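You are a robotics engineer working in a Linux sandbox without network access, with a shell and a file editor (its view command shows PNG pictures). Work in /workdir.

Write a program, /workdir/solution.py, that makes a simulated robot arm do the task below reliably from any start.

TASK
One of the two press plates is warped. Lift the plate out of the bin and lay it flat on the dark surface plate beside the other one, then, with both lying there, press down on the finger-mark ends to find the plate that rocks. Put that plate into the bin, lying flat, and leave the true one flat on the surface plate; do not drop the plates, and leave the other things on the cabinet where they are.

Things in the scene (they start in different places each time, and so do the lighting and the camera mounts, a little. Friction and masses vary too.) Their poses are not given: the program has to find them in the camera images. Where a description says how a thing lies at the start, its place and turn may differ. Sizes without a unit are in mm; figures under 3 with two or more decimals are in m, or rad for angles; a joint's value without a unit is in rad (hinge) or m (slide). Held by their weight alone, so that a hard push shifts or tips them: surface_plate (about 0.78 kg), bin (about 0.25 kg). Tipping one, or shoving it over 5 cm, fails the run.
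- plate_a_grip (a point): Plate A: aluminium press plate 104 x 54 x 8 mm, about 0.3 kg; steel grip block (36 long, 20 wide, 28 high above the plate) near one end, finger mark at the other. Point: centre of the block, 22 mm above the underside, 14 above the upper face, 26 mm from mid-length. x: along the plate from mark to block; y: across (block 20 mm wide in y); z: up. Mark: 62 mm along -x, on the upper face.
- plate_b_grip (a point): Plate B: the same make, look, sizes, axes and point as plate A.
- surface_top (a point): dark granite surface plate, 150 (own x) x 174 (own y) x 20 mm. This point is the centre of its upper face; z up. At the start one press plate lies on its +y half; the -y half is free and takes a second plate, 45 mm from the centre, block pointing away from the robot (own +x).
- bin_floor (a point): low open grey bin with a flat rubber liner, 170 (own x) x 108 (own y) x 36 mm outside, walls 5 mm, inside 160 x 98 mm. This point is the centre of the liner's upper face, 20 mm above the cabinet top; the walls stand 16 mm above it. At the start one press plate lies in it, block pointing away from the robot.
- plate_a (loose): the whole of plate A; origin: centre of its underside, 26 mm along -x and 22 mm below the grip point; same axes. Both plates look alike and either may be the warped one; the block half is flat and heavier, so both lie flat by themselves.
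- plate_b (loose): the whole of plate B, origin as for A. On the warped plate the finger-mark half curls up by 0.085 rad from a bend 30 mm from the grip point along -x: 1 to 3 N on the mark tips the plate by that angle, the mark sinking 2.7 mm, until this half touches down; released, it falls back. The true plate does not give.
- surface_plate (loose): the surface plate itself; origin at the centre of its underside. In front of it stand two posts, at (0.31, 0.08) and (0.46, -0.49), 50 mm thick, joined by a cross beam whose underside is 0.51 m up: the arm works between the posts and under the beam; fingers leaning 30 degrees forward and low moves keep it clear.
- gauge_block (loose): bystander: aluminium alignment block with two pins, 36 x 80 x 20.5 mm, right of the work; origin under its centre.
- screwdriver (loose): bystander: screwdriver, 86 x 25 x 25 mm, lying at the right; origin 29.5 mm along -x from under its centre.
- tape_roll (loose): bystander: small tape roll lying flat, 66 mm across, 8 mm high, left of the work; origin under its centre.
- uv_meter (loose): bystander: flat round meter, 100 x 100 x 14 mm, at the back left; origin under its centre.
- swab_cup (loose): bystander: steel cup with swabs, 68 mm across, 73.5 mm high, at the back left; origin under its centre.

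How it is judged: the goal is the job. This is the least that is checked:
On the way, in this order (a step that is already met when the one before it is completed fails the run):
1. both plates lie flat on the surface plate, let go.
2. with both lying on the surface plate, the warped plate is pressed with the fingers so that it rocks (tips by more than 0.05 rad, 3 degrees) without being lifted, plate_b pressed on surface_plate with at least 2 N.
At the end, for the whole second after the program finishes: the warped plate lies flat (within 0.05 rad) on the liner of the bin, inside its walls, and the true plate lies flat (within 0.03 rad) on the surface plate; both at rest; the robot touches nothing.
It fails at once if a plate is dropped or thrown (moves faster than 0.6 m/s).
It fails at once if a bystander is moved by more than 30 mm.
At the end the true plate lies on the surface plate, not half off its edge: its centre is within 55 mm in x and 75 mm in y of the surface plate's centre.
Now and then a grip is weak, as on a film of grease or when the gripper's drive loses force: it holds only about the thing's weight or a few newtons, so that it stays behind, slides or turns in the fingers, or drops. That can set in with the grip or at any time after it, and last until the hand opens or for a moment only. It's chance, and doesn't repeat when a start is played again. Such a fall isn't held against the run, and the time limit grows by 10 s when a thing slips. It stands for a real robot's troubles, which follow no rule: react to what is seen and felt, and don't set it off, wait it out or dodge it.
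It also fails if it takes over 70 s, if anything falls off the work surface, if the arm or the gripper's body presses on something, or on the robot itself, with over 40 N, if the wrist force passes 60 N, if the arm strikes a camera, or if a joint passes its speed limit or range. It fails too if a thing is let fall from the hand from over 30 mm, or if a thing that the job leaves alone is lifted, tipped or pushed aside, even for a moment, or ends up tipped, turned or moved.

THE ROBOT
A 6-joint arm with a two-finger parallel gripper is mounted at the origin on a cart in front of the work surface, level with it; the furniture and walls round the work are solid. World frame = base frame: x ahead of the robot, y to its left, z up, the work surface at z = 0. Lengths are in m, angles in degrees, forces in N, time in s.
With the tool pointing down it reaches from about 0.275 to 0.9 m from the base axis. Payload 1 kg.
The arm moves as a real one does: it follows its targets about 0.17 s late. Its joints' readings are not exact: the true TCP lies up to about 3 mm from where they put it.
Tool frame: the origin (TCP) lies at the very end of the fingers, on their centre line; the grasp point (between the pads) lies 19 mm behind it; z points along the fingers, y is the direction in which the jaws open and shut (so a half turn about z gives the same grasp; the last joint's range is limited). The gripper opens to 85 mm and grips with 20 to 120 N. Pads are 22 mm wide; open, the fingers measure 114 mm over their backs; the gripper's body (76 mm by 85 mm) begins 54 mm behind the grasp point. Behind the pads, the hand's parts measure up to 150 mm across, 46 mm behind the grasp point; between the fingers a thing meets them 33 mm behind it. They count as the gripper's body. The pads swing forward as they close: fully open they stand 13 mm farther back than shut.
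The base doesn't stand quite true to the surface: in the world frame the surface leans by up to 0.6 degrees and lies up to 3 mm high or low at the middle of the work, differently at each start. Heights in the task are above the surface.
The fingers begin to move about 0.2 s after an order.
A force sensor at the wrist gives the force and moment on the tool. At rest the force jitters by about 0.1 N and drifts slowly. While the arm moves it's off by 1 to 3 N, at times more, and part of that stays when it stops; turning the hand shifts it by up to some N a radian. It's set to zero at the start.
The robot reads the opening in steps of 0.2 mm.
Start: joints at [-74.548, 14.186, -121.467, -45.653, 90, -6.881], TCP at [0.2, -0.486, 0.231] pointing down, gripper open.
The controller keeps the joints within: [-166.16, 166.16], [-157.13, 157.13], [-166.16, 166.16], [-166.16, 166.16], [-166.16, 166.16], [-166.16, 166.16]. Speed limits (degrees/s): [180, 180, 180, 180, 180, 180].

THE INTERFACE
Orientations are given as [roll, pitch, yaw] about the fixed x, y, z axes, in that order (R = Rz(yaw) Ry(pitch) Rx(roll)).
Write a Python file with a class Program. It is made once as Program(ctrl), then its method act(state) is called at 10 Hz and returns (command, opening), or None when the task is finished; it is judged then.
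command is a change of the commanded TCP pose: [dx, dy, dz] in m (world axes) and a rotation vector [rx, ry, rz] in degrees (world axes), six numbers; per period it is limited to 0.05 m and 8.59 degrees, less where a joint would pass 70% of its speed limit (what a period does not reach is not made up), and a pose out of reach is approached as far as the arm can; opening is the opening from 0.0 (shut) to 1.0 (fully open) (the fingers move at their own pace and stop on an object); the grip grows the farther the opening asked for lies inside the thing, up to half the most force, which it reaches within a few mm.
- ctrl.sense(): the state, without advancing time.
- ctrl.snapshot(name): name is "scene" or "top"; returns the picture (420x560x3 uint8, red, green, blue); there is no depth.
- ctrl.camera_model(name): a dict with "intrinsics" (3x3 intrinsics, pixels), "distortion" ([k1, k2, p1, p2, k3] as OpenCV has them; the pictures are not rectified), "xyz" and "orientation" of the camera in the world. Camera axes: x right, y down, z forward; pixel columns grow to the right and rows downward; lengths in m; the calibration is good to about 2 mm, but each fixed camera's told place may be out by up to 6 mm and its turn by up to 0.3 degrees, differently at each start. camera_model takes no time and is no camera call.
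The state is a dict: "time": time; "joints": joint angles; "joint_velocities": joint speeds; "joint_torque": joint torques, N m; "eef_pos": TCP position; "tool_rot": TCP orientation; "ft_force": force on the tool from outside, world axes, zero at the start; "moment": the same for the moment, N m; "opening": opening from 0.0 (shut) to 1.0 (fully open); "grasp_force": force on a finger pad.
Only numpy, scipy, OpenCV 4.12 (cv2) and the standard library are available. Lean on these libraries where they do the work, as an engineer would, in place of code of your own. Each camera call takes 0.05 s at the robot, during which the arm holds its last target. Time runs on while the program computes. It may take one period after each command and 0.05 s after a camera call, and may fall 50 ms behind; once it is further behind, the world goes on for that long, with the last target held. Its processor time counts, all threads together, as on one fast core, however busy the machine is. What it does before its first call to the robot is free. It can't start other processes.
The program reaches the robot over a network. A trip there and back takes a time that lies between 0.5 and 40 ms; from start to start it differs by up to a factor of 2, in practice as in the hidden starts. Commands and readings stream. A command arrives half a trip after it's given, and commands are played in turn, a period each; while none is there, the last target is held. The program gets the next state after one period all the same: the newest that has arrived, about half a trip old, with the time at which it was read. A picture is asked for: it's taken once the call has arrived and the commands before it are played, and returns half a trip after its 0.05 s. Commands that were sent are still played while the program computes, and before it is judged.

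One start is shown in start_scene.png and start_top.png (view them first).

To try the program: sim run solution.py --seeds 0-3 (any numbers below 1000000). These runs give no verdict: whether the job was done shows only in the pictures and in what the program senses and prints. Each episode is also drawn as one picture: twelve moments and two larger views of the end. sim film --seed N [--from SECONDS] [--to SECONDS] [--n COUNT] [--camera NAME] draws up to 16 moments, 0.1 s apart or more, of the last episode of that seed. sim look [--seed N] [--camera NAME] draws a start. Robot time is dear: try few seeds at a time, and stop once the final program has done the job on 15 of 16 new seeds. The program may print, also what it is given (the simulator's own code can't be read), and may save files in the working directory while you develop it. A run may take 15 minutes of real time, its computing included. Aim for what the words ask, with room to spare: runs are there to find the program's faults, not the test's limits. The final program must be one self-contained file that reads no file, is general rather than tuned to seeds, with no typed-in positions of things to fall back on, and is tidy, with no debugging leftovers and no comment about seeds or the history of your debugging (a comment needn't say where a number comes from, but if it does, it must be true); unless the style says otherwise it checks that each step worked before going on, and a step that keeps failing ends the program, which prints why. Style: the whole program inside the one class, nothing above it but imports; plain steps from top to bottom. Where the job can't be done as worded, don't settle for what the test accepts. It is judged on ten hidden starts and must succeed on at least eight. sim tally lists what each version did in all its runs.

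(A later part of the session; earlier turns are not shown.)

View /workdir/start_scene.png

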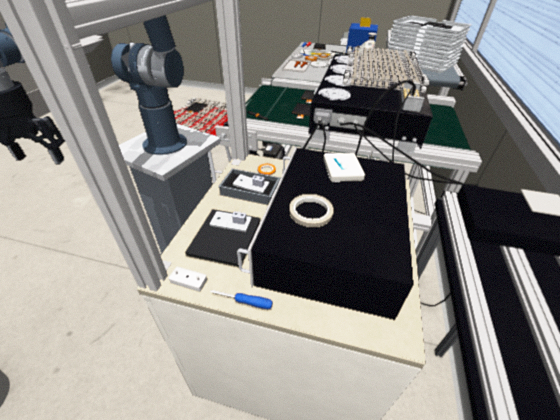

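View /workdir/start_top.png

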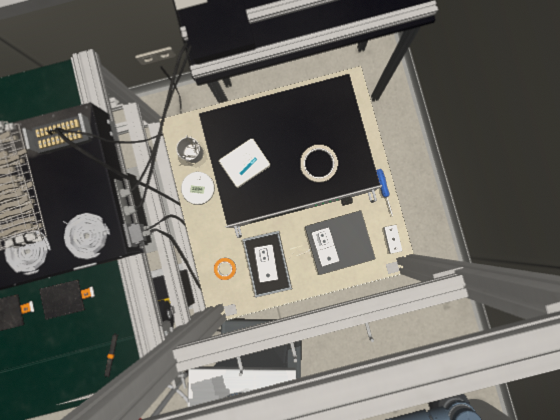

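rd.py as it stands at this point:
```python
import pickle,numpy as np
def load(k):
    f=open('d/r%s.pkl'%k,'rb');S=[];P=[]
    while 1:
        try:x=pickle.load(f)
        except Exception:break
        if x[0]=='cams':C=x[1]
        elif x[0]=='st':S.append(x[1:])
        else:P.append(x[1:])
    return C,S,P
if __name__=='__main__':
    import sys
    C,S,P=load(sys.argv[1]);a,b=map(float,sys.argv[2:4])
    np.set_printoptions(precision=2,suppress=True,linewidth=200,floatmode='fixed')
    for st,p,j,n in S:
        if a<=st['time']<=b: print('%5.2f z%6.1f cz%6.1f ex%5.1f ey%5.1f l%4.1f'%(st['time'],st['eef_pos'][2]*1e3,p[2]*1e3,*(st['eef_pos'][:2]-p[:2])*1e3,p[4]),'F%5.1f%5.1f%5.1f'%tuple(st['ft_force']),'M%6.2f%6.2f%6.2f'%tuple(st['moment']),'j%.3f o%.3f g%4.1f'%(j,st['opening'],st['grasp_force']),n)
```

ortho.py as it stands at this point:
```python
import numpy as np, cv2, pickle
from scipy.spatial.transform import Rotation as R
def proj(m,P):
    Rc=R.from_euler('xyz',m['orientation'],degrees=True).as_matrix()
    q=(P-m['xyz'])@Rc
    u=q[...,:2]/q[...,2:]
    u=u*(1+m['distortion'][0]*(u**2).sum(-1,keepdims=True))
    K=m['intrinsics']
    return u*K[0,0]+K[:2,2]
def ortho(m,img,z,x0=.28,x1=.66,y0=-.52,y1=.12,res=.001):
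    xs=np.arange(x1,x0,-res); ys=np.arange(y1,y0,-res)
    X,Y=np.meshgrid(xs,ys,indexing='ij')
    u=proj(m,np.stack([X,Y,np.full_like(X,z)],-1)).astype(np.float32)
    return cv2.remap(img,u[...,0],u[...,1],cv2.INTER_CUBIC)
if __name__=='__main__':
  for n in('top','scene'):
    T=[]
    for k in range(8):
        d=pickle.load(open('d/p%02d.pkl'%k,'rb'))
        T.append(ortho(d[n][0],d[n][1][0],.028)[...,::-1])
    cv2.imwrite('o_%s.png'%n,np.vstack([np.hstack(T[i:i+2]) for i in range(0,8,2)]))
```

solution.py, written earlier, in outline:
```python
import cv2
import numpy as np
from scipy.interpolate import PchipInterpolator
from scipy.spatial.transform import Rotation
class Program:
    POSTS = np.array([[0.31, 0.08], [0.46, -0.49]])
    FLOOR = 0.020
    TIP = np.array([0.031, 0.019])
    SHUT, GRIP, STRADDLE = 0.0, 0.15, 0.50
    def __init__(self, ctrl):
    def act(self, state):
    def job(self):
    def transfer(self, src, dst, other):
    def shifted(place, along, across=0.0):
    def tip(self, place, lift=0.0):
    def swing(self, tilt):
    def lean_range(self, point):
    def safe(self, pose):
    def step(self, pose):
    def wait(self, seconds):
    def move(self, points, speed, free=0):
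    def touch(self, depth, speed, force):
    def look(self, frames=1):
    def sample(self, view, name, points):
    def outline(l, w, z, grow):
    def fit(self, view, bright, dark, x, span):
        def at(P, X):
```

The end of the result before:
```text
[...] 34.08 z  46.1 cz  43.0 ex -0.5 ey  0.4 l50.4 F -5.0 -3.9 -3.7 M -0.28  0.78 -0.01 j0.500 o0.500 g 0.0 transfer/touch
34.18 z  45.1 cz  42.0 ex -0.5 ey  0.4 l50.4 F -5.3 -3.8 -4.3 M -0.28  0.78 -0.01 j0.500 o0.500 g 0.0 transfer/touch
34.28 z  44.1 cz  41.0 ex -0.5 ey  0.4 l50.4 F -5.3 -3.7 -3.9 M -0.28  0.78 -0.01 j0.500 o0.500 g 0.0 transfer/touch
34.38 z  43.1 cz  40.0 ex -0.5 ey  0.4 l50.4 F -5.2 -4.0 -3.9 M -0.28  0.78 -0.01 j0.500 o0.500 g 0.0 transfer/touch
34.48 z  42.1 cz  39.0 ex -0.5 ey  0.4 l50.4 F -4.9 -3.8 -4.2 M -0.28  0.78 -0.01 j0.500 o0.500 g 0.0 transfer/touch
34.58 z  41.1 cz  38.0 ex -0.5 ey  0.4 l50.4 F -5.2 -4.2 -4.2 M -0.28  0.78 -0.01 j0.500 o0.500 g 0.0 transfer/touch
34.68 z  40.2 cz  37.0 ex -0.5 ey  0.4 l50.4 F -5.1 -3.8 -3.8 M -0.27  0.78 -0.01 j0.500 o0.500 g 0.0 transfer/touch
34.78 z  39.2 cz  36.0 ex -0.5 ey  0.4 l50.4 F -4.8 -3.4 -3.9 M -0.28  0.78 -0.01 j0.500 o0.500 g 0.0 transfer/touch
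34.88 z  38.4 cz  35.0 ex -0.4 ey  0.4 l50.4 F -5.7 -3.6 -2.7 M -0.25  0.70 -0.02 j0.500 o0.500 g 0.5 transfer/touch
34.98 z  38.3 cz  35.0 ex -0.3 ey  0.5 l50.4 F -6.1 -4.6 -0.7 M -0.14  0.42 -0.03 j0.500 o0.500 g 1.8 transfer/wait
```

```bash
cd /workdir; cat > pv.py <<'E'
import sys,cv2,numpy as np
from rd import load;from ortho import *
from scipy.spatial.transform import Rotation as R
C,S,P=load(sys.argv[1]);ts=list(map(float,sys.argv[2:]))
rows=[[],[]]
for t in ts:
  for i,n in enumerate(('top','scene')):
    _,im,st=min((p for p in P if p[0]==n),key=lambda p:abs(p[2]['time']-t))
    u=proj(C[n],st['eef_pos']);u0=np.round(u).astype(int)-[28,28]
    c=cv2.resize(im[u0[1]:u0[1]+56,u0[0]:u0[0]+56,::-1],None,fx=7,fy=7,interpolation=cv2.INTER_CUBIC)
    Rm=R.from_euler('xyz',st['tool_rot'],degrees=True).as_matrix()
    for a,col in((0,(0,0,255)),(.011,(0,255,0)),(-.011,(255,0,0))):
        v=(proj(C[n],st['eef_pos']+a*Rm[:,0])-u0+.5)*7;cv2.circle(c,tuple(map(int,v)),2,col,-1)
    cv2.putText(c,'%.1f'%st['time'],(5,20),0,.6,(0,255,255));rows[i].append(c)
cv2.imwrite('t.png',np.vstack([np.hstack(r) for r in rows]))
print(sorted({round(p[2]['time'],1) for p in P}))
E
python3 pv.py 550506 4.4 6 7.5 11.3 12.6
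```

View /workdir/t.png

```text
[0.0, 4.4, 6.1, 7.5, 11.4, 12.6, 14.1, 16.5, 18.4, 20.4, 24.1, 26.9, 30.6, 33.2, 37.0, 38.2, 40.5, 42.3, 44.2, 45.2]
```

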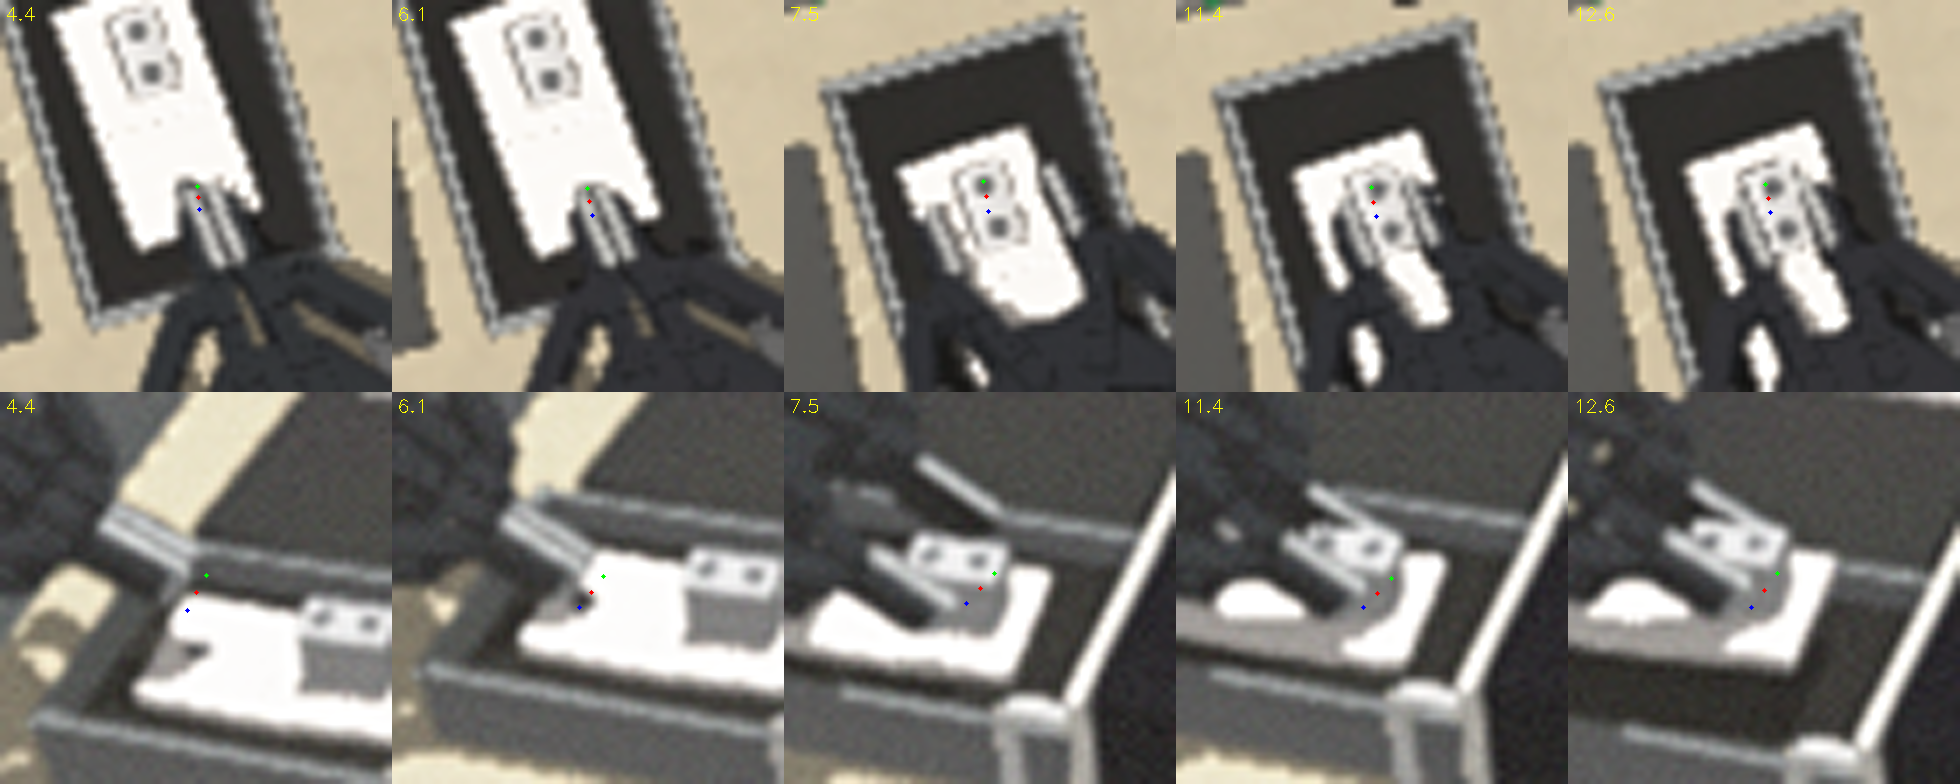

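```bash
cd /workdir; cat > solution.py <<'E'
import cv2
import numpy as np
from scipy.interpolate import PchipInterpolator
from scipy.optimize import differential_evolution
from scipy.signal import medfilt
from scipy.spatial.transform import Rotation


class Program:
    """Finds the warped press plate by pressing on both, and puts it into the bin.

    A pose is [x, y, z, yaw, pitch, roll] in m and degrees, pitch counted nose up. A plate's
    pose is that of the centre of its underside. The hand's pose is that of the TCP, and its
    pitch is the lean: how far the fingers point forward from straight down.
    """

    POSTS = np.array([[0.31, 0.08], [0.46, -0.49]])
    ELBOW_CEILING = 0.437  # elbow axis: leaves its housing, 60 mm in radius, under the beam
    FLOOR = 0.020  # height of the bin's liner and of the surface plate's face
    CARRY = 0.047  # height of a carried plate's underside: over the bin's walls
    HOVER = 0.068  # height of the TCP when the empty hand travels
    MARK = np.array([-0.036, 0.0, 0.008])  # finger mark in the plate's frame
    HOLD = np.array([0.024, 0.0, 0.020])  # TCP in the plate's frame: pads over the centre of mass
    PAD = 0.011  # half the width of a pad
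    SHUT, GRIP, OPEN = 0.0, 0.15, 0.45

    def __init__(self, ctrl):
        self.ctrl = ctrl
        self.state = None
        self.cameras = {}
        self.pose = None  # commanded pose of the hand
        self.jaws = 1.0  # commanded opening
        self.grip_lean = None  # while a plate is held: the lean at which it hangs level
        self.level = 0.0  # height of the cabinet top as the arm feels it
        self.steps = self.job()

    def act(self, state):
        self.state = state
        try:
            return next(self.steps, None)
        except RuntimeError as why:
            print("Stopped:", why)
            return None

    # ------------------------------------------------------------------ the job

    def job(self):
        # 1. Find the plates, the bin and the surface plate.
        self.cameras = {name: self.ctrl.camera_model(name) for name in ("top", "scene")}
        first, second, self.bin, self.surface = self.survey()

        # 2. Reach in under the beam, and line the cameras up with the hand.
        yield from self.enter(first)
        error = yield from self.calibrate()
        first, second, self.bin, self.surface = (p + error for p in (first, second, self.bin, self.surface))

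        # 3. Lay the plate from the bin beside the other one.
        first = yield from self.transfer(first, second, to_bin=False)

        # 4. Press on both finger marks; exactly one of them must give.
        plates = [first, second]
        for _ in range(3):
            gives = []
            for i in range(2):
                give, plates[i] = yield from self.press(plates[i])
                gives.append(give)
            print("The marks give by %.1f and %.1f mm." % (1e3 * gives[0], 1e3 * gives[1]))
            if min(gives) < 0.0015 < max(gives) and np.ptp(gives) > 0.001:
                break
        else:
            raise RuntimeError("pressing does not tell the plates apart")
        true, warped = (plates[i] for i in np.argsort(gives))

        # 5. Put the warped plate into the bin, and see that the true one has stayed.
        yield from self.transfer(warped, true, to_bin=True)
        true = self.track(self.look(), true)
        if true is None or not self.lies_well(true, in_bin=False):
            raise RuntimeError("the true plate no longer lies flat on the surface plate")
        print("Done: the warped plate is in the bin, the true one on the surface plate.")

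    def enter(self, plate):
        """Folds the elbow down behind the frame, then brings the shut fingers over the plate."""
        self.pose = np.array([0.2, -0.486, 0.231, self.state["tool_rot"][2], 0.0, 0.0])
        self.jaws = self.SHUT
        gateway = [[0.30, -0.40, 0.11, -30, 42, 0], [0.39, -0.29, 0.08, 0, 49, 0]]
        yield from self.move(gateway + [self.hover(plate)], 0.3, unguarded=len(gateway))

    def calibrate(self):
        """Finds the pads in the top view, corrects both cameras, and returns the correction."""
        for _ in range(3):
            yield from self.settle()
            hand = np.r_[self.state["eef_pos"], self.pose[3:]]
            seen, score = self.fit(self.look(2), {"top": self.pad_model()}, hand, [0.016, 0.016, 0, 0, 0, 0])
            if score > 0.35:
                for camera in self.cameras.values():
                    camera["xyz"] = camera["xyz"] + (hand - seen)[:3]
                return hand - seen
            yield from self.move([self.pose + [0.005, 0, 0.003, 0, 0, 0]], 0.1)
        raise RuntimeError("the fingers can't be found in the top view")

    def transfer(self, plate, other, to_bin):
        """Moves a plate into the bin or onto the surface plate; returns where it then lies."""
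        for _ in range(5):
            place, lean = self.plan(plate, to_bin)
            if (yield from self.grasp(plate, lean)):
                if (yield from self.lift(plate)):
                    yield from self.carry(place, other)
                yield from self.set_down()
            expected = self.plate_in_hand()
            yield from self.let_go(expected)
            view = self.look(2)
            plate = self.track(view, expected)
            if plate is not None and self.lies_well(plate, to_bin):
                return plate
            print("The plate is not in its place; looking for it to take it again.")
            plate, other = yield from self.recover(expected, other)
            if self.lies_well(plate, to_bin):
                return plate
        raise RuntimeError("the plate could not be brought to its place")

    def plan(self, plate, to_bin):
        """Chooses the plate's place and the lean of the grasp so that it arrives most nearly level."""
        centre = self.bin if to_bin else self.shifted(self.surface, [0, -0.045, 0])
        play = 0.012 if to_bin else 0.008
        at_source = self.lean_range(self.hand_at(plate) + [0, 0, 0.004, 0, 0, 0])
        options = []
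        for along in (0, -play, play):
            for turn in (0, -6, 6):
                place = self.shifted(centre, [along, 0, 0]) + [0, 0, 0, turn, 0, 0]
                low, high = self.lean_range(self.hand_at(place) + [0, 0, 0.004, 0, 0, 0])
                lean = np.clip(min(max(low, at_source[0]) + 4, high) + plate[4], *at_source)
                tilt = max(low - (lean - plate[4]), lean - plate[4] - high, 0)
                post = abs(self.relative(place, [*self.POSTS[1], 0])[1])
                cost = tilt + 0.05 * abs(turn) + 20 * abs(along) + 500 * max(0.11 - post, 0)
                options.append((cost, place, lean))
        return min(options, key=lambda option: option[0])[1:]

    def grasp(self, plate, lean):
        """Feels for the plate on both sides of the block, backs off a little and grips."""
        hand = self.hand_at(plate)
        hand[4] = lean
        self.jaws = self.OPEN
        above = hand + [0, 0, 0.006, 0, 0, 0]
        if abs(self.relative(plate, self.pose)[1]) > 0.01:
            yield from self.move([self.hover(plate, lean)], 0.25)
        yield from self.settle()
        yield from self.move([above], 0.12)
        yield from self.settle()
        yield from self.touch(0.025, 0.012, 2.0)
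        yield from self.wait(0.1)
        touched = self.state["eef_pos"][2]
        if abs(plate[4]) + abs(plate[5]) < 1:
            self.level = touched + 0.0014 - self.PAD * np.sin(np.radians(lean)) - plate[2] - self.MARK[2]
        yield from self.move([np.r_[self.pose[:2], touched + 0.004, self.pose[3:]]], 0.1)
        yield from self.wait(0.2)
        self.jaws = self.GRIP
        yield from self.wait(0.7)
        self.hold = self.relative(plate, self.pose - [0, 0, self.level, 0, 0, 0])
        self.grip_lean = self.pose[4] - plate[4]
        if not self.gripping():
            print("No firm grip: opening %.1f mm, %.0f N." % (85 * self.state["opening"], self.state["grasp_force"]))
        return self.gripping()

    def gripping(self):
        return 0.19 < self.state["opening"] < 0.28 and self.state["grasp_force"] > 20

    def lift(self, plate):
        """Lifts the plate and checks by weight and by sight that it came along."""
        lay_flat = abs(plate[4]) + abs(plate[5]) < 1
        before = self.slip()
        goal = self.level_pose()
        goal[2] = self.level + self.hold[2] + max(self.CARRY, plate[2] + 0.016)
        goal[5] = 0
        yield from self.move([goal], 0.1)
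        yield from self.settle()
        slide, turn = self.slip() - before
        print("lift: slide %.1f turn %.1f before %s" % (slide * 1e3, turn, before))
        if not self.gripping() or (lay_flat and (slide > 0.005 or abs(turn) > 7)):
            print("The plate slipped on lifting.")
            return False
        return True

    def carry(self, place, other):
        """Carries the plate to above its place, passing behind the other plate's block."""
        start = self.level_pose()
        here, there = (self.relative(other, p)[1] for p in (start, place))
        gates = [y for y in (-0.055, 0.055) if (y - here) * (y - there) < 0]
        route = [self.shifted(other, [-0.058, y, 0]) for y in sorted(gates, reverse=bool(here > there))] + [place]
        hands = [np.r_[self.shifted(p, self.hold)[:2], start[2], p[3], self.grip_lean, 0] for p in route]
        for command in self.move(hands, 0.2):
            yield command
            if not self.gripping():
                print("The plate slipped on the way.")
                return
        yield from self.settle()
        goal = self.level_pose()
        goal[2] = self.level + self.hold[2] + self.FLOOR + 0.008
        yield from self.move([goal], 0.08)

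    def set_down(self):
        """Lowers the plate until it touches. One held aslant then swivels flat in an eased grip."""
        yield from self.settle()
        if self.state["opening"] < 0.19:
            return
        yield from self.touch(0.05, 0.012, 2.5)
        yield from self.wait(0.1)
        flat = self.level_pose()
        flat[2] += self.state["eef_pos"][2] - self.pose[2] - 0.001
        tilt = self.pose[4] - self.grip_lean
        flat[4] = self.grip_lean = self.pose[4]
        if abs(tilt) > 1:
            self.jaws = self.state["opening"] + 0.010
            yield from self.wait(0.1)
            yield from self.move([flat - [0, 0, 0.001, 0, 0, 0]], 0.025, unguarded=1)
            yield from self.wait(0.3)
        else:
            yield self.step(flat)

    def let_go(self, plate):
        """Opens, rises off the plate and draws back far enough for the cameras to see it."""
        self.grip_lean = None
        self.jaws = self.OPEN
        yield from self.wait(0.3)
        plate = np.r_[plate[:2], self.FLOOR, plate[3], 0, 0]
        back = self.hover(plate)
        back[2] = max(back[2], self.pose[2] + 0.015)
        yield from self.move([self.pose + [0, 0, 0.015, 0, 0, 0], back], 0.15)
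        yield from self.settle()

    def press(self, plate):
        """Presses on the finger mark; returns how far it gave and where the plate now lies."""
        self.jaws = self.SHUT
        hand = self.hover(plate)
        yield from self.move([hand], 0.25)
        lean = np.radians(self.pose[4])
        hand = self.shifted(plate, self.MARK + self.PAD * np.array([np.cos(lean), 0, np.sin(lean)]))
        yield from self.move([hand + [0, 0, self.level + 0.009, 0, self.pose[4], 0]], 0.1)
        yield from self.settle()
        heights, loads = yield from self.touch(0.02, 0.006, 4.0)
        yield from self.wait(0.4)
        free = np.flatnonzero(medfilt(loads, 3) < 0.6)
        give = heights[free[-1]] - self.state["eef_pos"][2]
        yield from self.move([np.r_[self.pose[:2], self.level + self.HOVER, self.pose[3:]]], 0.1)
        yield from self.settle()
        plate = self.track(self.look(), plate)
        if plate is None:
            raise RuntimeError("a plate can't be seen after pressing on it")
        return give, plate

    def recover(self, expected, other):
        """Looks afresh at the bin, the surface plate and both plates after a slip."""
        aside = self.hover(np.r_[expected[:2], self.FLOOR, self.surface[3], 0, 0], back=0.04)
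        aside[2] = max(aside[2] + 0.015, self.pose[2])
        yield from self.move([aside], 0.15)
        yield from self.settle()
        view = self.look(3)
        nudge = [0.02, 0.03, 0, 10, 0, 0]
        self.bin = self.fit(view, self.bin_model(), self.bin, nudge)[0]
        self.surface = self.fit(view, self.surface_model(), self.surface, nudge)[0]
        other = self.fit(view, self.plate_model(), other, [0.015, 0.015, 0, 15, 0, 0])[0]
        found = [self.fit(view, self.plate_model(), guess, [0.012, 0.012, 0.024, 15, 35, 45])
                 for guess in self.plate_candidates(view, 3, other, expected[3] + np.arange(-48, 49, 8))]
        plate, score = max(found, key=lambda item: item[1])
        print("recover", plate.round(3), [round(f[1], 2) for f in found])
        if score < 0.2:
            raise RuntimeError("the plate can't be found after it slipped")
        flat = self.track(view, plate)
        return plate if flat is None else flat, other

    def lies_well(self, plate, in_bin):
        """Whether a plate lies flat, wholly inside the bin or wholly on the surface plate."""
        base, half = (self.bin, [0.080, 0.049]) if in_bin else (self.surface, [0.075, 0.087])
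        corners = [self.relative(base, self.shifted(plate, [x, y, 0]))[:2]
                   for x in (-0.052, 0.052) for y in (-0.027, 0.027)]
        return abs(plate[2] - self.FLOOR) + abs(plate[4]) + abs(plate[5]) < 1e-6 and np.all(np.abs(corners) < half)

    # ------------------------------------------------------------------ geometry

    @staticmethod
    def rotation(pose):
        pose = np.asarray(pose, float)
        return Rotation.from_euler("ZXY", pose[..., [3, 5, 4]] * [1, 1, -1], degrees=True)

    def shifted(self, pose, offset):
        """The pose moved by an offset along its own axes."""
        return pose + np.r_[self.rotation(pose).apply(offset), 0, 0, 0]

    def relative(self, pose, point):
        """A point in the pose's own frame."""
        return self.rotation(pose).inv().apply(point[:3] - pose[:3])

    def hand_at(self, plate):
        """The hand's pose for holding a plate, but for the lean."""
        hand = self.shifted(plate, self.HOLD) + [0, 0, self.level, 0, 0, 0]
        hand[5] = np.clip(hand[5], -15, 15)
        return hand

    def hover(self, plate, lean=None, back=0.0):
        """A pose of the hand above the finger mark."""
        hand = self.shifted(plate, self.MARK + [0.006 - back, 0, 0])
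        hand[2] = self.level + self.HOVER + max(plate[2] - self.FLOOR, 0)
        hand[5] = 0
        hand[4] = self.lean_range(hand)[0] + 2 if lean is None else lean
        return hand

    def swing(self, lean):
        """How far the TCP lies ahead and up when the held plate tilts about its lower end."""
        if self.grip_lean is None:
            return 0.0, 0.0
        tilt = np.radians(lean - self.grip_lean)
        x, z = self.hold[0] + 0.052 * np.sign(tilt), self.hold[2]
        return x * np.cos(tilt) - z * np.sin(tilt) - x, x * np.sin(tilt) + z * np.cos(tilt) - z

    def swing_offset(self, pose):
        ahead, up = self.swing(pose[4])
        return np.array([ahead * np.cos(np.radians(pose[3])), ahead * np.sin(np.radians(pose[3])), up, 0, 0, 0])

    def level_pose(self):
        """The hand's pose if the held plate were level, with its lower end where it is."""
        pose = self.pose - self.swing_offset(self.pose)
        if self.grip_lean is not None:
            pose[4] = self.grip_lean
        return pose

    def plate_in_hand(self):
        """Where the plate is if it has stayed as it was gripped."""
        pose = np.r_[self.state["eef_pos"], self.pose[3:]] - [0, 0, self.level, 0, self.grip_lean, 0]
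        return self.shifted(pose, -self.hold)

    def lean_range(self, pose):
        """The leans that keep the elbow under the beam and the elbow and wrist within their range."""
        shoulder_height, side, upper_arm, forearm, wrist, tool = 0.2957, 0.0629, 0.4142, 0.3346, 0.1858, 0.2268
        leans = np.arange(10.0, 64.0, 0.1)
        ahead, up = self.swing(leans)
        fingers = self.rotation([0, 0, 0, pose[3], 0, pose[5]]).apply(
            np.c_[np.sin(np.radians(leans)), 0 * leans, -np.cos(np.radians(leans))]).T
        x = pose[0] + ahead * np.cos(np.radians(pose[3])) - tool * fingers[0]
        y = pose[1] + ahead * np.sin(np.radians(pose[3])) - tool * fingers[1]
        z = pose[2] + up - tool * fingers[2]
        reach = np.sqrt(x ** 2 + y ** 2 - side ** 2)
        base = np.arctan2(y, x) - np.arctan2(side, reach)
        link = np.arctan2(-fingers[2], fingers[0] * np.cos(base) + fingers[1] * np.sin(base))
        r, h = reach - wrist * np.sin(link), z - shoulder_height - wrist * np.cos(link)
        elbow = np.arccos(np.clip((r ** 2 + h ** 2 - upper_arm ** 2 - forearm ** 2) / (2 * upper_arm * forearm), -1, 1))
        shoulder = np.arctan2(r, h) - np.arctan2(forearm * np.sin(elbow), upper_arm + forearm * np.cos(elbow))
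        under_beam = shoulder_height + upper_arm * np.cos(shoulder) < self.ELBOW_CEILING + self.level
        in_range = np.maximum(elbow, shoulder + elbow - link) < np.radians(164.5)
        good = leans[under_beam & in_range]
        if not len(good):
            raise RuntimeError("the arm can't reach (%.2f, %.2f, %.2f) under the beam" % tuple(pose[:3]))
        return good[0], good[-1]

    # ------------------------------------------------------------------ motion

    def step(self, pose):
        """The command that takes the hand to a pose in one period."""
        turn = self.rotation(pose) * self.rotation(self.pose).inv()
        command = np.r_[pose[:3] - self.pose[:3], turn.as_rotvec(degrees=True)]
        self.pose = pose
        return command, self.jaws

    def wait(self, seconds):
        for _ in range(round(10 * seconds)):
            yield self.step(self.pose)

    def settle(self):
        """Waits until the arm has caught up with its target."""
        for _ in range(8):
            yield self.step(self.pose)
            if np.linalg.norm(self.state["eef_pos"] - self.pose[:3]) < 0.0018:
                return

    def move(self, poses, speed, unguarded=0):
        """Moves smoothly through poses. After the first `unguarded`, the lean gives way to the arm's limits."""
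        poses = np.array([self.level_pose(), *poses], float)
        legs = np.linalg.norm(np.diff(poses, axis=0) * [1, 1, 1, 0.003, 0.003, 0.003], axis=1)
        arc = np.r_[0, np.cumsum(legs + 1e-6)]
        path = PchipInterpolator(arc, poses)
        count = int(np.ceil(10 * (np.pi / 2 * arc[-1] / speed + 0.1)))
        for s in arc[-1] * (1 - np.cos(np.pi * np.arange(1, count + 1) / count)) / 2:
            pose = path(s)
            if s > arc[unguarded] + 1e-9:
                pose[4] = np.clip(pose[4], *self.lean_range(pose))
            yield self.step(pose + self.swing_offset(pose))

    def touch(self, depth, speed, force):
        """Moves down until the wrist feels the force; returns the heights and loads on the way."""
        heights, readings = [], []
        for _ in range(round(10 * depth / speed)):
            yield self.step(self.pose - [0, 0, speed / 10, 0, 0, 0])
            heights.append(self.state["eef_pos"][2])
            readings.append(self.state["ft_force"][2])
            loads = np.array(readings) - np.median(readings[:5])
            if loads[-1] > force:
                return heights, loads
        raise RuntimeError("the hand found nothing to touch below it")

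    # ------------------------------------------------------------------ vision

    def look(self, frames=1):
        """Log brightness of each view. Blue best sets metal off from the cabinet, red the granite."""
        view = {}
        for name in self.cameras:
            picture = np.mean([self.ctrl.snapshot(name) for _ in range(frames)], axis=0, dtype=np.float32)
            red, _, blue = cv2.split(np.log(cv2.GaussianBlur(picture, (0, 0), 0.6) + 30))
            view[name, "red"], view[name, "blue"] = red, blue
        return view

    def sample(self, view, channel, points):
        """The brightness at an array of rows of world points."""
        camera = self.cameras[channel[0]]
        rays = (points - camera["xyz"]) @ Rotation.from_euler("xyz", camera["orientation"], degrees=True).as_matrix()
        u, v = rays[..., 0] / rays[..., 2], rays[..., 1] / rays[..., 2]
        stretch = 1 + camera["distortion"][0] * (u * u + v * v)
        (fx, _, cx), (_, fy, cy), _ = camera["intrinsics"]
        return cv2.remap(view[channel], np.float32(fx * u * stretch + cx), np.float32(fy * v * stretch + cy),
                         cv2.INTER_LINEAR, borderMode=cv2.BORDER_REPLICATE)

    def fit(self, view, model, guess, span):
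        """The pose within guess +- span at which a model's contrasts show best, and their score.

        A model gives, for each picture, points that should be bright and their darker partners.
        """
        free = np.flatnonzero(span)

        def cost(values):
            poses = np.tile(guess, (values.shape[1], 1))
            poses[:, free] += values.T * np.asarray(span)[free]
            axes = self.rotation(poses).as_matrix().transpose(0, 2, 1)
            score = 0
            for channel, pair in model.items():
                bright, dark = (self.sample(view, channel, points @ axes + poses[:, None, :3]) for points in pair)
                score = score + np.tanh((bright - dark) / 0.6).mean(axis=1) / len(model)
            return -score

        best = differential_evolution(cost, [(-1, 1)] * len(free), popsize=20, maxiter=10 * len(free), tol=0.003,
                                      mutation=(0.4, 0.9), recombination=0.9, polish=False, vectorized=True,
                                      updating="deferred", seed=0)
        pose = np.array(guess, float)
        pose[free] += best.x * np.asarray(span)[free]
        return pose, -best.fun

    @staticmethod
    def outline(length, width, z, margin):
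        """Ten points along each side (+y, -y, +x, -x) of a rectangle, a margin outside it."""
        s, one = np.linspace(-0.85, 0.85, 10), np.ones(10)
        return np.vstack([np.c_[s * length / 2, one * k * (width / 2 + margin), one * z] for k in (1, -1)]
                         + [np.c_[one * k * (length / 2 + margin), s * width / 2, one * z] for k in (1, -1)])

    def plate_model(self):
        """A bright plate with a dark finger mark and two dark screws on its block."""
        ring = np.array([[1, 0, 0], [-1, 0, 0], [0, 1, 0], [0, -1, 0]])
        dots = [(self.MARK, 0.009), ([0.017, 0, 0.036], 0.007), ([0.035, 0, 0.036], 0.007)]
        bright = np.vstack([self.outline(0.104, 0.054, 0.008, -0.0025)] + [p + r * ring for p, r in dots] * 2)
        dark = np.vstack([self.outline(0.104, 0.054, 0.008, 0.0025)] + [p + 0 * ring for p, _ in dots] * 2)
        # The scene camera also sees the plate's near edge faces and the block's shaded flank.
        aslant = dark.copy()
        aslant[10:30, 2] = 0
        along = np.linspace(0.012, 0.040, 5)[:, None] * [1, 0, 0]
        lit = np.vstack([along + [0, -0.007, 0.036], along + [0, -0.015, 0.008]])
        flank = np.vstack([along + [0, -0.010, 0.031], along + [0, -0.010, 0.013]])
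        return {("top", "blue"): (bright, dark),
                ("scene", "blue"): (np.vstack([bright, lit]), np.vstack([aslant, flank]))}

    def bin_model(self):
        """A light rim round a dark liner."""
        return {("top", "red"): (self.outline(0.160, 0.098, 0.016, 0.003), self.outline(0.160, 0.098, 0.016, -0.004))}

    def surface_model(self):
        """A dark slab on the light cabinet top."""
        return {("top", "red"): (self.outline(0.150, 0.174, 0, 0.003), self.outline(0.150, 0.174, 0, -0.003))}

    def pad_model(self):
        """The light upper edges of the shut pads, framed by the black fingers."""
        sides = [(side, z) for side in (-1, 1) for z in np.linspace(0.008, 0.034, 6)]
        ends = [-0.004, -0.003, 0.003, 0.004] * 2
        bright = [[self.PAD, 0.004 * side, z] for side, z in sides] + [[self.PAD, y, 0.0345] for y in ends]
        dark = [[self.PAD, 0.0095 * side, z] for side, z in sides] + [[self.PAD, y, 0.0405] for y in ends]
        return np.array(bright), np.array(dark)

    def plate_candidates(self, view, count, other, yaws):
        """Rough poses of the most plate-like patches on the strip of cabinet behind the posts."""
        cell = 0.002
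        span = self.POSTS[0] - self.POSTS[1]
        strip = np.r_[self.POSTS[1], self.FLOOR + 0.008, np.degrees(np.arctan2(-span[0], span[1])), 0, 0]
        x, y = np.meshgrid(np.arange(0, 0.25, cell), np.arange(0, np.linalg.norm(span), cell), indexing="ij")
        points = strip[:3] + np.stack([x, y, 0 * x], -1) @ self.rotation(strip).as_matrix().T
        plan = self.sample(view, ("top", "blue"), points)
        x, y = np.meshgrid(*[cell * np.arange(-35, 36)] * 2, indexing="ij")
        responses = []
        for turn in np.radians(yaws - strip[3]):
            edge = np.maximum(abs(x * np.cos(turn) + y * np.sin(turn)) - 0.052,
                              abs(y * np.cos(turn) - x * np.sin(turn)) - 0.027)
            inside, outside = (edge < 0) & (edge > -0.012), (edge > 0) & (edge < 0.008)
            responses.append(cv2.filter2D(plan, -1, inside / inside.sum() - outside / outside.sum()))
        response, best_yaw = np.max(responses, axis=0), yaws[np.argmax(responses, axis=0)]
        candidates, taken = [], other
        for _ in range(count):
            if taken is not None:
                response[np.linalg.norm(points[..., :2] - taken[:2], axis=-1) < 0.03] = -np.inf
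            peak = np.unravel_index(response.argmax(), response.shape)
            taken = np.r_[points[peak][:2], self.FLOOR, best_yaw[peak], 0, 0]
            candidates.append(taken)
        return candidates

    def survey(self):
        """Returns the plate in the bin, the plate on the surface plate, the bin and the surface plate."""
        from_top, from_side = (dict([item]) for item in self.plate_model().items())
        for _ in range(3):
            view = self.look(2)
            found = [self.fit(view, from_top, guess, [0.006, 0.006, 0, 7, 0, 0])
                     for guess in self.plate_candidates(view, 4, None, np.arange(-9, 40, 6))]
            plates = [pose for pose, _ in sorted(found, key=lambda item: -item[1])[:2]]
            span = [0.02, 0.018, 0, 14, 0, 0]
            bins = [self.fit(view, self.bin_model(), plate, span) for plate in plates]
            slabs = [self.fit(view, self.surface_model(), self.shifted(plate, [0, -0.045, 0]), span) for plate in plates]
            k = int(bins[1][1] + slabs[0][1] > bins[0][1] + slabs[1][1])
            aslant = [self.fit(view, from_side, plate, [0.025, 0.025, 0, 0, 0, 0]) for plate in plates]
            self.dbg = ([f[1] for f in found], bins[k][1], slabs[1 - k][1], bins[1 - k][1], slabs[k][1], [(p - a[0])[:2] * 1e3 for p, a in zip(plates, aslant)], [a[1] for a in aslant])
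            if bins[k][1] > 0.4 and slabs[1 - k][1] > 0.25:
                error = np.mean([plate - seen for plate, (seen, _) in zip(plates, aslant)], axis=0)
                self.cameras["scene"]["xyz"] = self.cameras["scene"]["xyz"] + error[:3]
                return plates[k], plates[1 - k], bins[k][0], slabs[1 - k][0]
        raise RuntimeError("the plates, the bin and the surface plate can't be found")

    def track(self, view, expected):
        """The pose of a plate that lies flat near where it is expected, or None."""
        guess = np.r_[expected[:2], self.FLOOR, expected[3], 0, 0]
        model = self.plate_model()
        plate, score = self.fit(view, model, guess, [0.012, 0.012, 0, 10, 0, 0])
        loose, _ = self.fit(view, model, plate, [0.004, 0.004, 0.012, 0, 12, 18])
        print("track", round(score, 2), round(_, 2), ((plate - guess) * [1e3, 1e3, 1e3, 1, 1, 1]).round(1), ((loose - plate) * [1e3, 1e3, 1e3, 1, 1, 1]).round(1))
        if score < 0.25 or abs(loose[2] - plate[2]) > 0.005 or abs(loose[4]) > 6 or abs(loose[5]) > 9:
            return None
        return self.fit(view, dict([next(iter(model.items()))]), plate, [0.003, 0.003, 0, 3, 0, 0])[0]

    def slip(self):
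        """How far the held plate is seen below its place in the hand, and how far turned."""
        expected = self.plate_in_hand()
        seen, _ = self.fit(self.look(), self.plate_model(), expected - [0, 0, 0.012, 0, 0, 0], [0.004, 0.003, 0.02, 0, 20, 0])
        return np.array([self.shifted(expected, self.hold)[2] - self.shifted(seen, self.hold)[2], seen[4] - expected[4]])
E
sed -i 's/{"top": self.pad_model()}/self.pad_model()/; s/        return np.array(bright), np.array(dark)/        return {("top", "red"): (np.array(bright), np.array(dark))}/' solution.py
cat > off.py <<'E'
import pickle,glob,time,copy,numpy as np,cv2
from solution import Program
from rd import load
np.set_printoptions(precision=2,suppress=True,linewidth=220)
class F:
    def __init__(s,im): s.im=im;s.k=0
    def snapshot(s,n): s.k+=1; return s.im[n][s.k%len(s.im[n])]
def mk(cams,im):
    p=Program(F(im));p.cameras=copy.deepcopy(cams);return p
if __name__=='__main__':
  L=[]
  for f in sorted(glob.glob('d/p*.pkl')):
    d=pickle.load(open(f,'rb'));p=mk({n:d[n][0] for n in d},{n:d[n][1] for n in d});t=time.process_time();r=p.survey();t=time.process_time()-t
    L.append(r);print(*[(x[[0,1,3]]*[1e3,1e3,1]).round().astype(int) for x in r],*[np.array(x).ravel() for x in p.dbg],round(t,2))
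    v=p.look(2)
    for x in r[:2]:p.track(v,x)
  pickle.dump(L,open('d/L6.pkl','wb'))
E
OMP_NUM_THREADS=1 python3 off.py
```

```text
[ 531 -268   11] [470 -67  15] [ 529 -267   12] [ 478 -113   12] [0.77 0.71 0.28 0.25] [0.89] [0.69] [0.4] [0.38] [ 3.51  0.67  6.34 -0.4 ] [0.59 0.44] 0.3
track 0.68 0.68 [ 0.5 -0.2  0.   0.7  0.   0. ] [-0.4  0.8 -0.8  0.  -0.   1.5]
track 0.56 0.58 [-0.4 -0.4  0.  -0.5  0.   0. ] [-0.4  0.6  2.   0.  -1.1  2.4]
[467 -45  16] [ 483 -175   10] [463 -44  14] [ 502 -216   18] [0.76 0.7  0.22 0.25] [0.86] [0.78] [0.4] [0.41] [-5.66  7.27 -6.19  9.03] [0.44 0.5 ] 0.23
track 0.6 0.6 [0.  0.2 0.  0.8 0.  0. ] [-0.7  0.7 -0.2  0.  -1.2  1.5]
track 0.59 0.6 [ 0.1 -0.3  0.  -0.2  0.   0. ] [-0.6  0.3 -0.3  0.  -1.6  0.4]
[476 -77  11] [ 498 -201   16] [476 -79  13] [ 515 -241   15] [0.79 0.63 0.22 0.24] [0.91] [0.53] [0.28] [0.43] [-5.72  2.07 -5.63  2.55] [0.51 0.58] 0.24
track 0.65 0.65 [ 0.1  0.1  0.  -0.5  0.   0. ] [-0.1  0.5 -0.   0.  -0.3  1.4]
track 0.61 0.61 [ 0.   0.   0.  -0.1  0.   0. ] [ 0.1  0.3 -0.4  0.   0.5  0.7]
[ 527 -296   19] [483 -97  15] [ 535 -296   16] [ 488 -145   11] [0.8  0.69 0.26 0.21] [0.83] [0.7] [0.36] [0.34] [ 12.06  -6.72  14.1  -12.1 ] [0.54 0.44] 0.24
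track 0.65 0.68 [-0.1 -0.6  0.  -0.7  0.   0. ] [-1.3 -0.2 -1.2  0.  -3.2 -0.2]
track 0.56 0.57 [-0.1  0.2  0.  -0.1  0.   0. ] [ 0.3 -0.   1.7  0.  -0.6  1.4]
[471 -31   9] [ 513 -266   12] [463 -37  11] [ 518 -310   13] [0.78 0.63 0.25 0.27] [0.92] [0.66] [0.35] [0.37] [ 2.24 -0.73 -3.01  4.13] [0.47 0.61] 0.22
track 0.61 0.64 [-0.6  0.1  0.  -0.   0.   0. ] [-0.4 -0.2  2.   0.  -2.3  0.8]
track 0.58 0.62 [ 0.2 -0.8  0.   0.6  0.   0. ] [-0.3  0.4 -2.9  0.  -0.4  0. ]
[ 526 -282   11] [477 -74  16] [ 523 -289   12] [ 487 -122   12] [0.78 0.66 0.2  0.25] [0.91] [0.68] [0.36] [0.33] [ 4.18 -1.18  7.22 -3.86] [0.59 0.42] 0.21
track 0.67 0.69 [ 0.4 -0.8  0.   0.3  0.   0. ] [-1.3  0.6 -2.1  0.  -2.   0. ]
track 0.53 0.55 [-0.2  0.4  0.  -0.4  0.   0. ] [-0.4 -0.2  1.6  0.  -0.6  1.4]
[466 -65  22] [ 519 -200   11] [467 -65  17] [ 529 -240   13] [0.8  0.68 0.2  0.22] [0.9] [0.7] [0.36] [0.41] [ 6.37 -7.32  5.06 -2.94] [0.47 0.59] 0.21
track 0.62 0.63 [ 0.1  0.1  0.  -0.2  0.   0. ] [-0.1  0.1  1.7  0.  -1.3  1. ]
track 0.62 0.63 [-0.1 -1.   0.  -0.4  0.   0. ] [-0.3  0.9 -1.4  0.  -0.3  1. ]
[ 538 -300   10] [ 464 -108   10] [ 531 -306   14] [ 477 -147   14] [0.72 0.63 0.23 0.2 ] [0.77] [0.63] [0.34] [0.29] [ 3.2  -6.36  5.31 -8.76] [0.58 0.42] 0.18
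track 0.64 0.66 [ 0.4 -0.3  0.  -0.4  0.   0. ] [-0.7  0.6 -0.9  0.  -1.7  1.3]
track 0.52 0.54 [-0.2 -0.   0.   0.   0.   0. ] [-0.9 -0.   1.7  0.  -2.1  0.3]
[465 -85  16] [ 502 -217   17] [460 -91  15] [ 516 -257   12] [0.8  0.71 0.27 0.27] [0.9] [0.68] [0.35] [0.36] [-2.44  5.99 -1.23  6.28] [0.52 0.56] 0.14
track 0.66 0.66 [0.  0.1 0.  0.2 0.  0. ] [ 0.   0.4 -0.1  0.   0.2  0.8]
track 0.64 0.64 [-0.3 -0.1  0.  -0.7  0.   0. ] [-0.4  0.  -0.3  0.  -0.9  0.2]
[472 -36  14] [ 514 -260   19] [468 -37  16] [ 529 -303   18] [0.8  0.69 0.3  0.17] [0.9] [0.67] [0.42] [0.36] [2.58 1.7  0.74 3.52] [0.39 0.58] 0.13
track 0.59 0.6 [-0.2  0.1  0.  -0.6  0.   0. ] [-0.5  0.3  0.9  0.  -1.2  1.5]
track 0.63 0.63 [ 0.5 -0.2  0.  -0.2  0.   0. ] [-0.3  0.1 -0.8  0.  -0.  -0.3]
[424 -35  12] [ 526 -259    8] [428 -34  12] [ 532 -297   13] [0.78 0.21 0.61 0.23] [0.89] [0.63] [0.34] [0.35] [-2.33  7.76 -2.5   6.21] [0.46 0.61] 0.14
track 0.62 0.63 [-0.  -0.1  0.  -0.   0.   0. ] [-1.2  0.6 -1.   0.  -1.5  1.3]
track 0.61 0.61 [0.1 0.1 0.  0.5 0.  0. ] [-0.   0.5  0.3  0.   0.6  1.2]
[ 501 -211   13] [452  -9  14] [ 504 -206   12] [459 -53  11] [0.8  0.77 0.25 0.26] [0.88] [0.71] [0.52] [0.36] [-4.99  4.48 -4.43  5.39] [0.58 0.45] 0.16
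track 0.69 0.7 [-0.1  0.   0.  -0.1  0.   0. ] [-0.1 -0.   1.   0.  -1.1  0.3]
track 0.61 0.61 [-0.3  0.   0.   0.1  0.   0. ] [-0.2 -0.3  0.7  0.  -1.3 -0.2]
[ 486 -128   11] [ 522 -250   15] [ 484 -131   15] [ 528 -297   12] [0.75 0.66 0.2  0.24] [0.8] [0.64] [0.34] [0.33] [9.64 6.84 9.76 7.31] [0.54 0.58] 0.14
track 0.65 0.65 [-0.1 -0.   0.   0.1  0.   0. ] [ 0.   0.3  0.   0.  -0.1  1.5]
track 0.62 0.62 [-0.2 -0.   0.  -0.9  0.   0. ] [ 0.   0.2  0.5  0.  -0.9  1.3]
[ 476 -102   19] [ 547 -285   10] [ 474 -107   17] [ 552 -324   14] [0.78 0.68 0.22 0.24] [0.91] [0.73] [0.37] [0.35] [ -5.32 -11.13  -4.67  -9.39] [0.51 0.53] 0.13
track 0.64 0.65 [ 0.   0.3  0.  -0.3  0.   0. ] [-0.6  0.5  0.5  0.  -1.   2. ]
track 0.6 0.6 [ 0.1 -0.1  0.   0.   0.   0. ] [-0.4 -0.  -0.4  0.  -0.5 -0.2]
[ 527 -296   12] [473 -68  13] [ 519 -293   14] [ 477 -114   12] [0.71 0.58 0.23 0.23] [0.82] [0.57] [0.31] [0.31] [-3.48  7.   -2.41  5.49] [0.62 0.46] 0.13
track 0.66 0.67 [ 0.1 -0.4  0.   0.1  0.   0. ] [-0.5  1.3 -0.9  0.  -0.1  2.6]
track 0.52 0.53 [-0.   0.1  0.  -0.   0.   0. ] [-0.4  0.2  1.2  0.  -1.1  2.4]
[ 530 -298   11] [466 -40  15] [ 535 -301   14] [479 -81  17] [0.77 0.62 0.08 0.22] [0.92] [0.6] [0.31] [0.36] [-5.99 -0.12 -7.9   3.17] [0.61 0.46] 0.15
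track 0.67 0.71 [-0.4  0.5  0.  -0.1  0.   0. ] [-0.6  0.2  2.6  0.  -2.   1.8]
track 0.54 0.54 [-0.1 -0.3  0.  -0.9  0.   0. ] [-0.4  0.6 -1.   0.  -0.5  0.4]
[ 501 -143   12] [ 524 -259   16] [ 497 -149   18] [ 536 -300   17] [0.78 0.67 0.24 0.25] [0.92] [0.69] [0.38] [0.46] [13.25 -2.52 13.58 -2.36] [0.53 0.54] 0.28
track 0.65 0.66 [ 0.   0.2  0.  -0.1  0.   0. ] [-0.8 -0.2 -0.2  0.  -1.6  0.6]
track 0.61 0.63 [-0.4  0.2  0.  -0.6  0.   0. ] [-0.2 -0.1  0.2  0.  -2.9  0.9]
[ 519 -274   16] [453 -66  10] [ 512 -280   16] [ 468 -106   14] [0.79 0.73 0.26 0.21] [0.76] [0.69] [0.36] [0.31] [-4.08  0.91 -3.1  -0.47] [0.61 0.47] 0.27
track 0.7 0.71 [ 0.  -0.1  0.  -0.1  0.   0. ] [-1.1  0.5 -0.6  0.  -1.4  1.6]
track 0.6 0.6 [-0.3  0.   0.  -0.   0.   0. ] [ 0.2  0.3  0.8  0.  -0.2  0.6]
[ 514 -294   13] [472 -86  14] [ 511 -299   18] [ 477 -133   12] [0.73 0.64 0.26 0.22] [0.82] [0.59] [0.33] [0.32] [ 1.98 -4.19  4.18 -8.92] [0.57 0.41] 0.15
track 0.63 0.65 [ 0.3 -0.9  0.  -0.1  0.   0. ] [-0.7  0.3 -1.3  0.  -1.3  0.2]
track 0.51 0.54 [-0.3  0.5  0.  -0.1  0.   0. ] [ 0.3 -0.1  3.   0.  -2.1  1.9]
[468 -18  11] [ 493 -147    9] [469 -21  11] [ 498 -189   13] [0.73 0.63 0.21 0.18] [0.76] [0.52] [0.31] [0.32] [ 7.99 -4.21  6.06 -0.38] [0.46 0.53] 0.19
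track 0.59 0.61 [-0.2  0.   0.   0.3  0.   0. ] [-0.1  0.1  1.3  0.  -2.4  1.5]
track 0.57 0.58 [-0.2 -0.5  0.   0.7  0.   0. ] [-0.4  0.3 -1.2  0.  -0.4  0.4]
```

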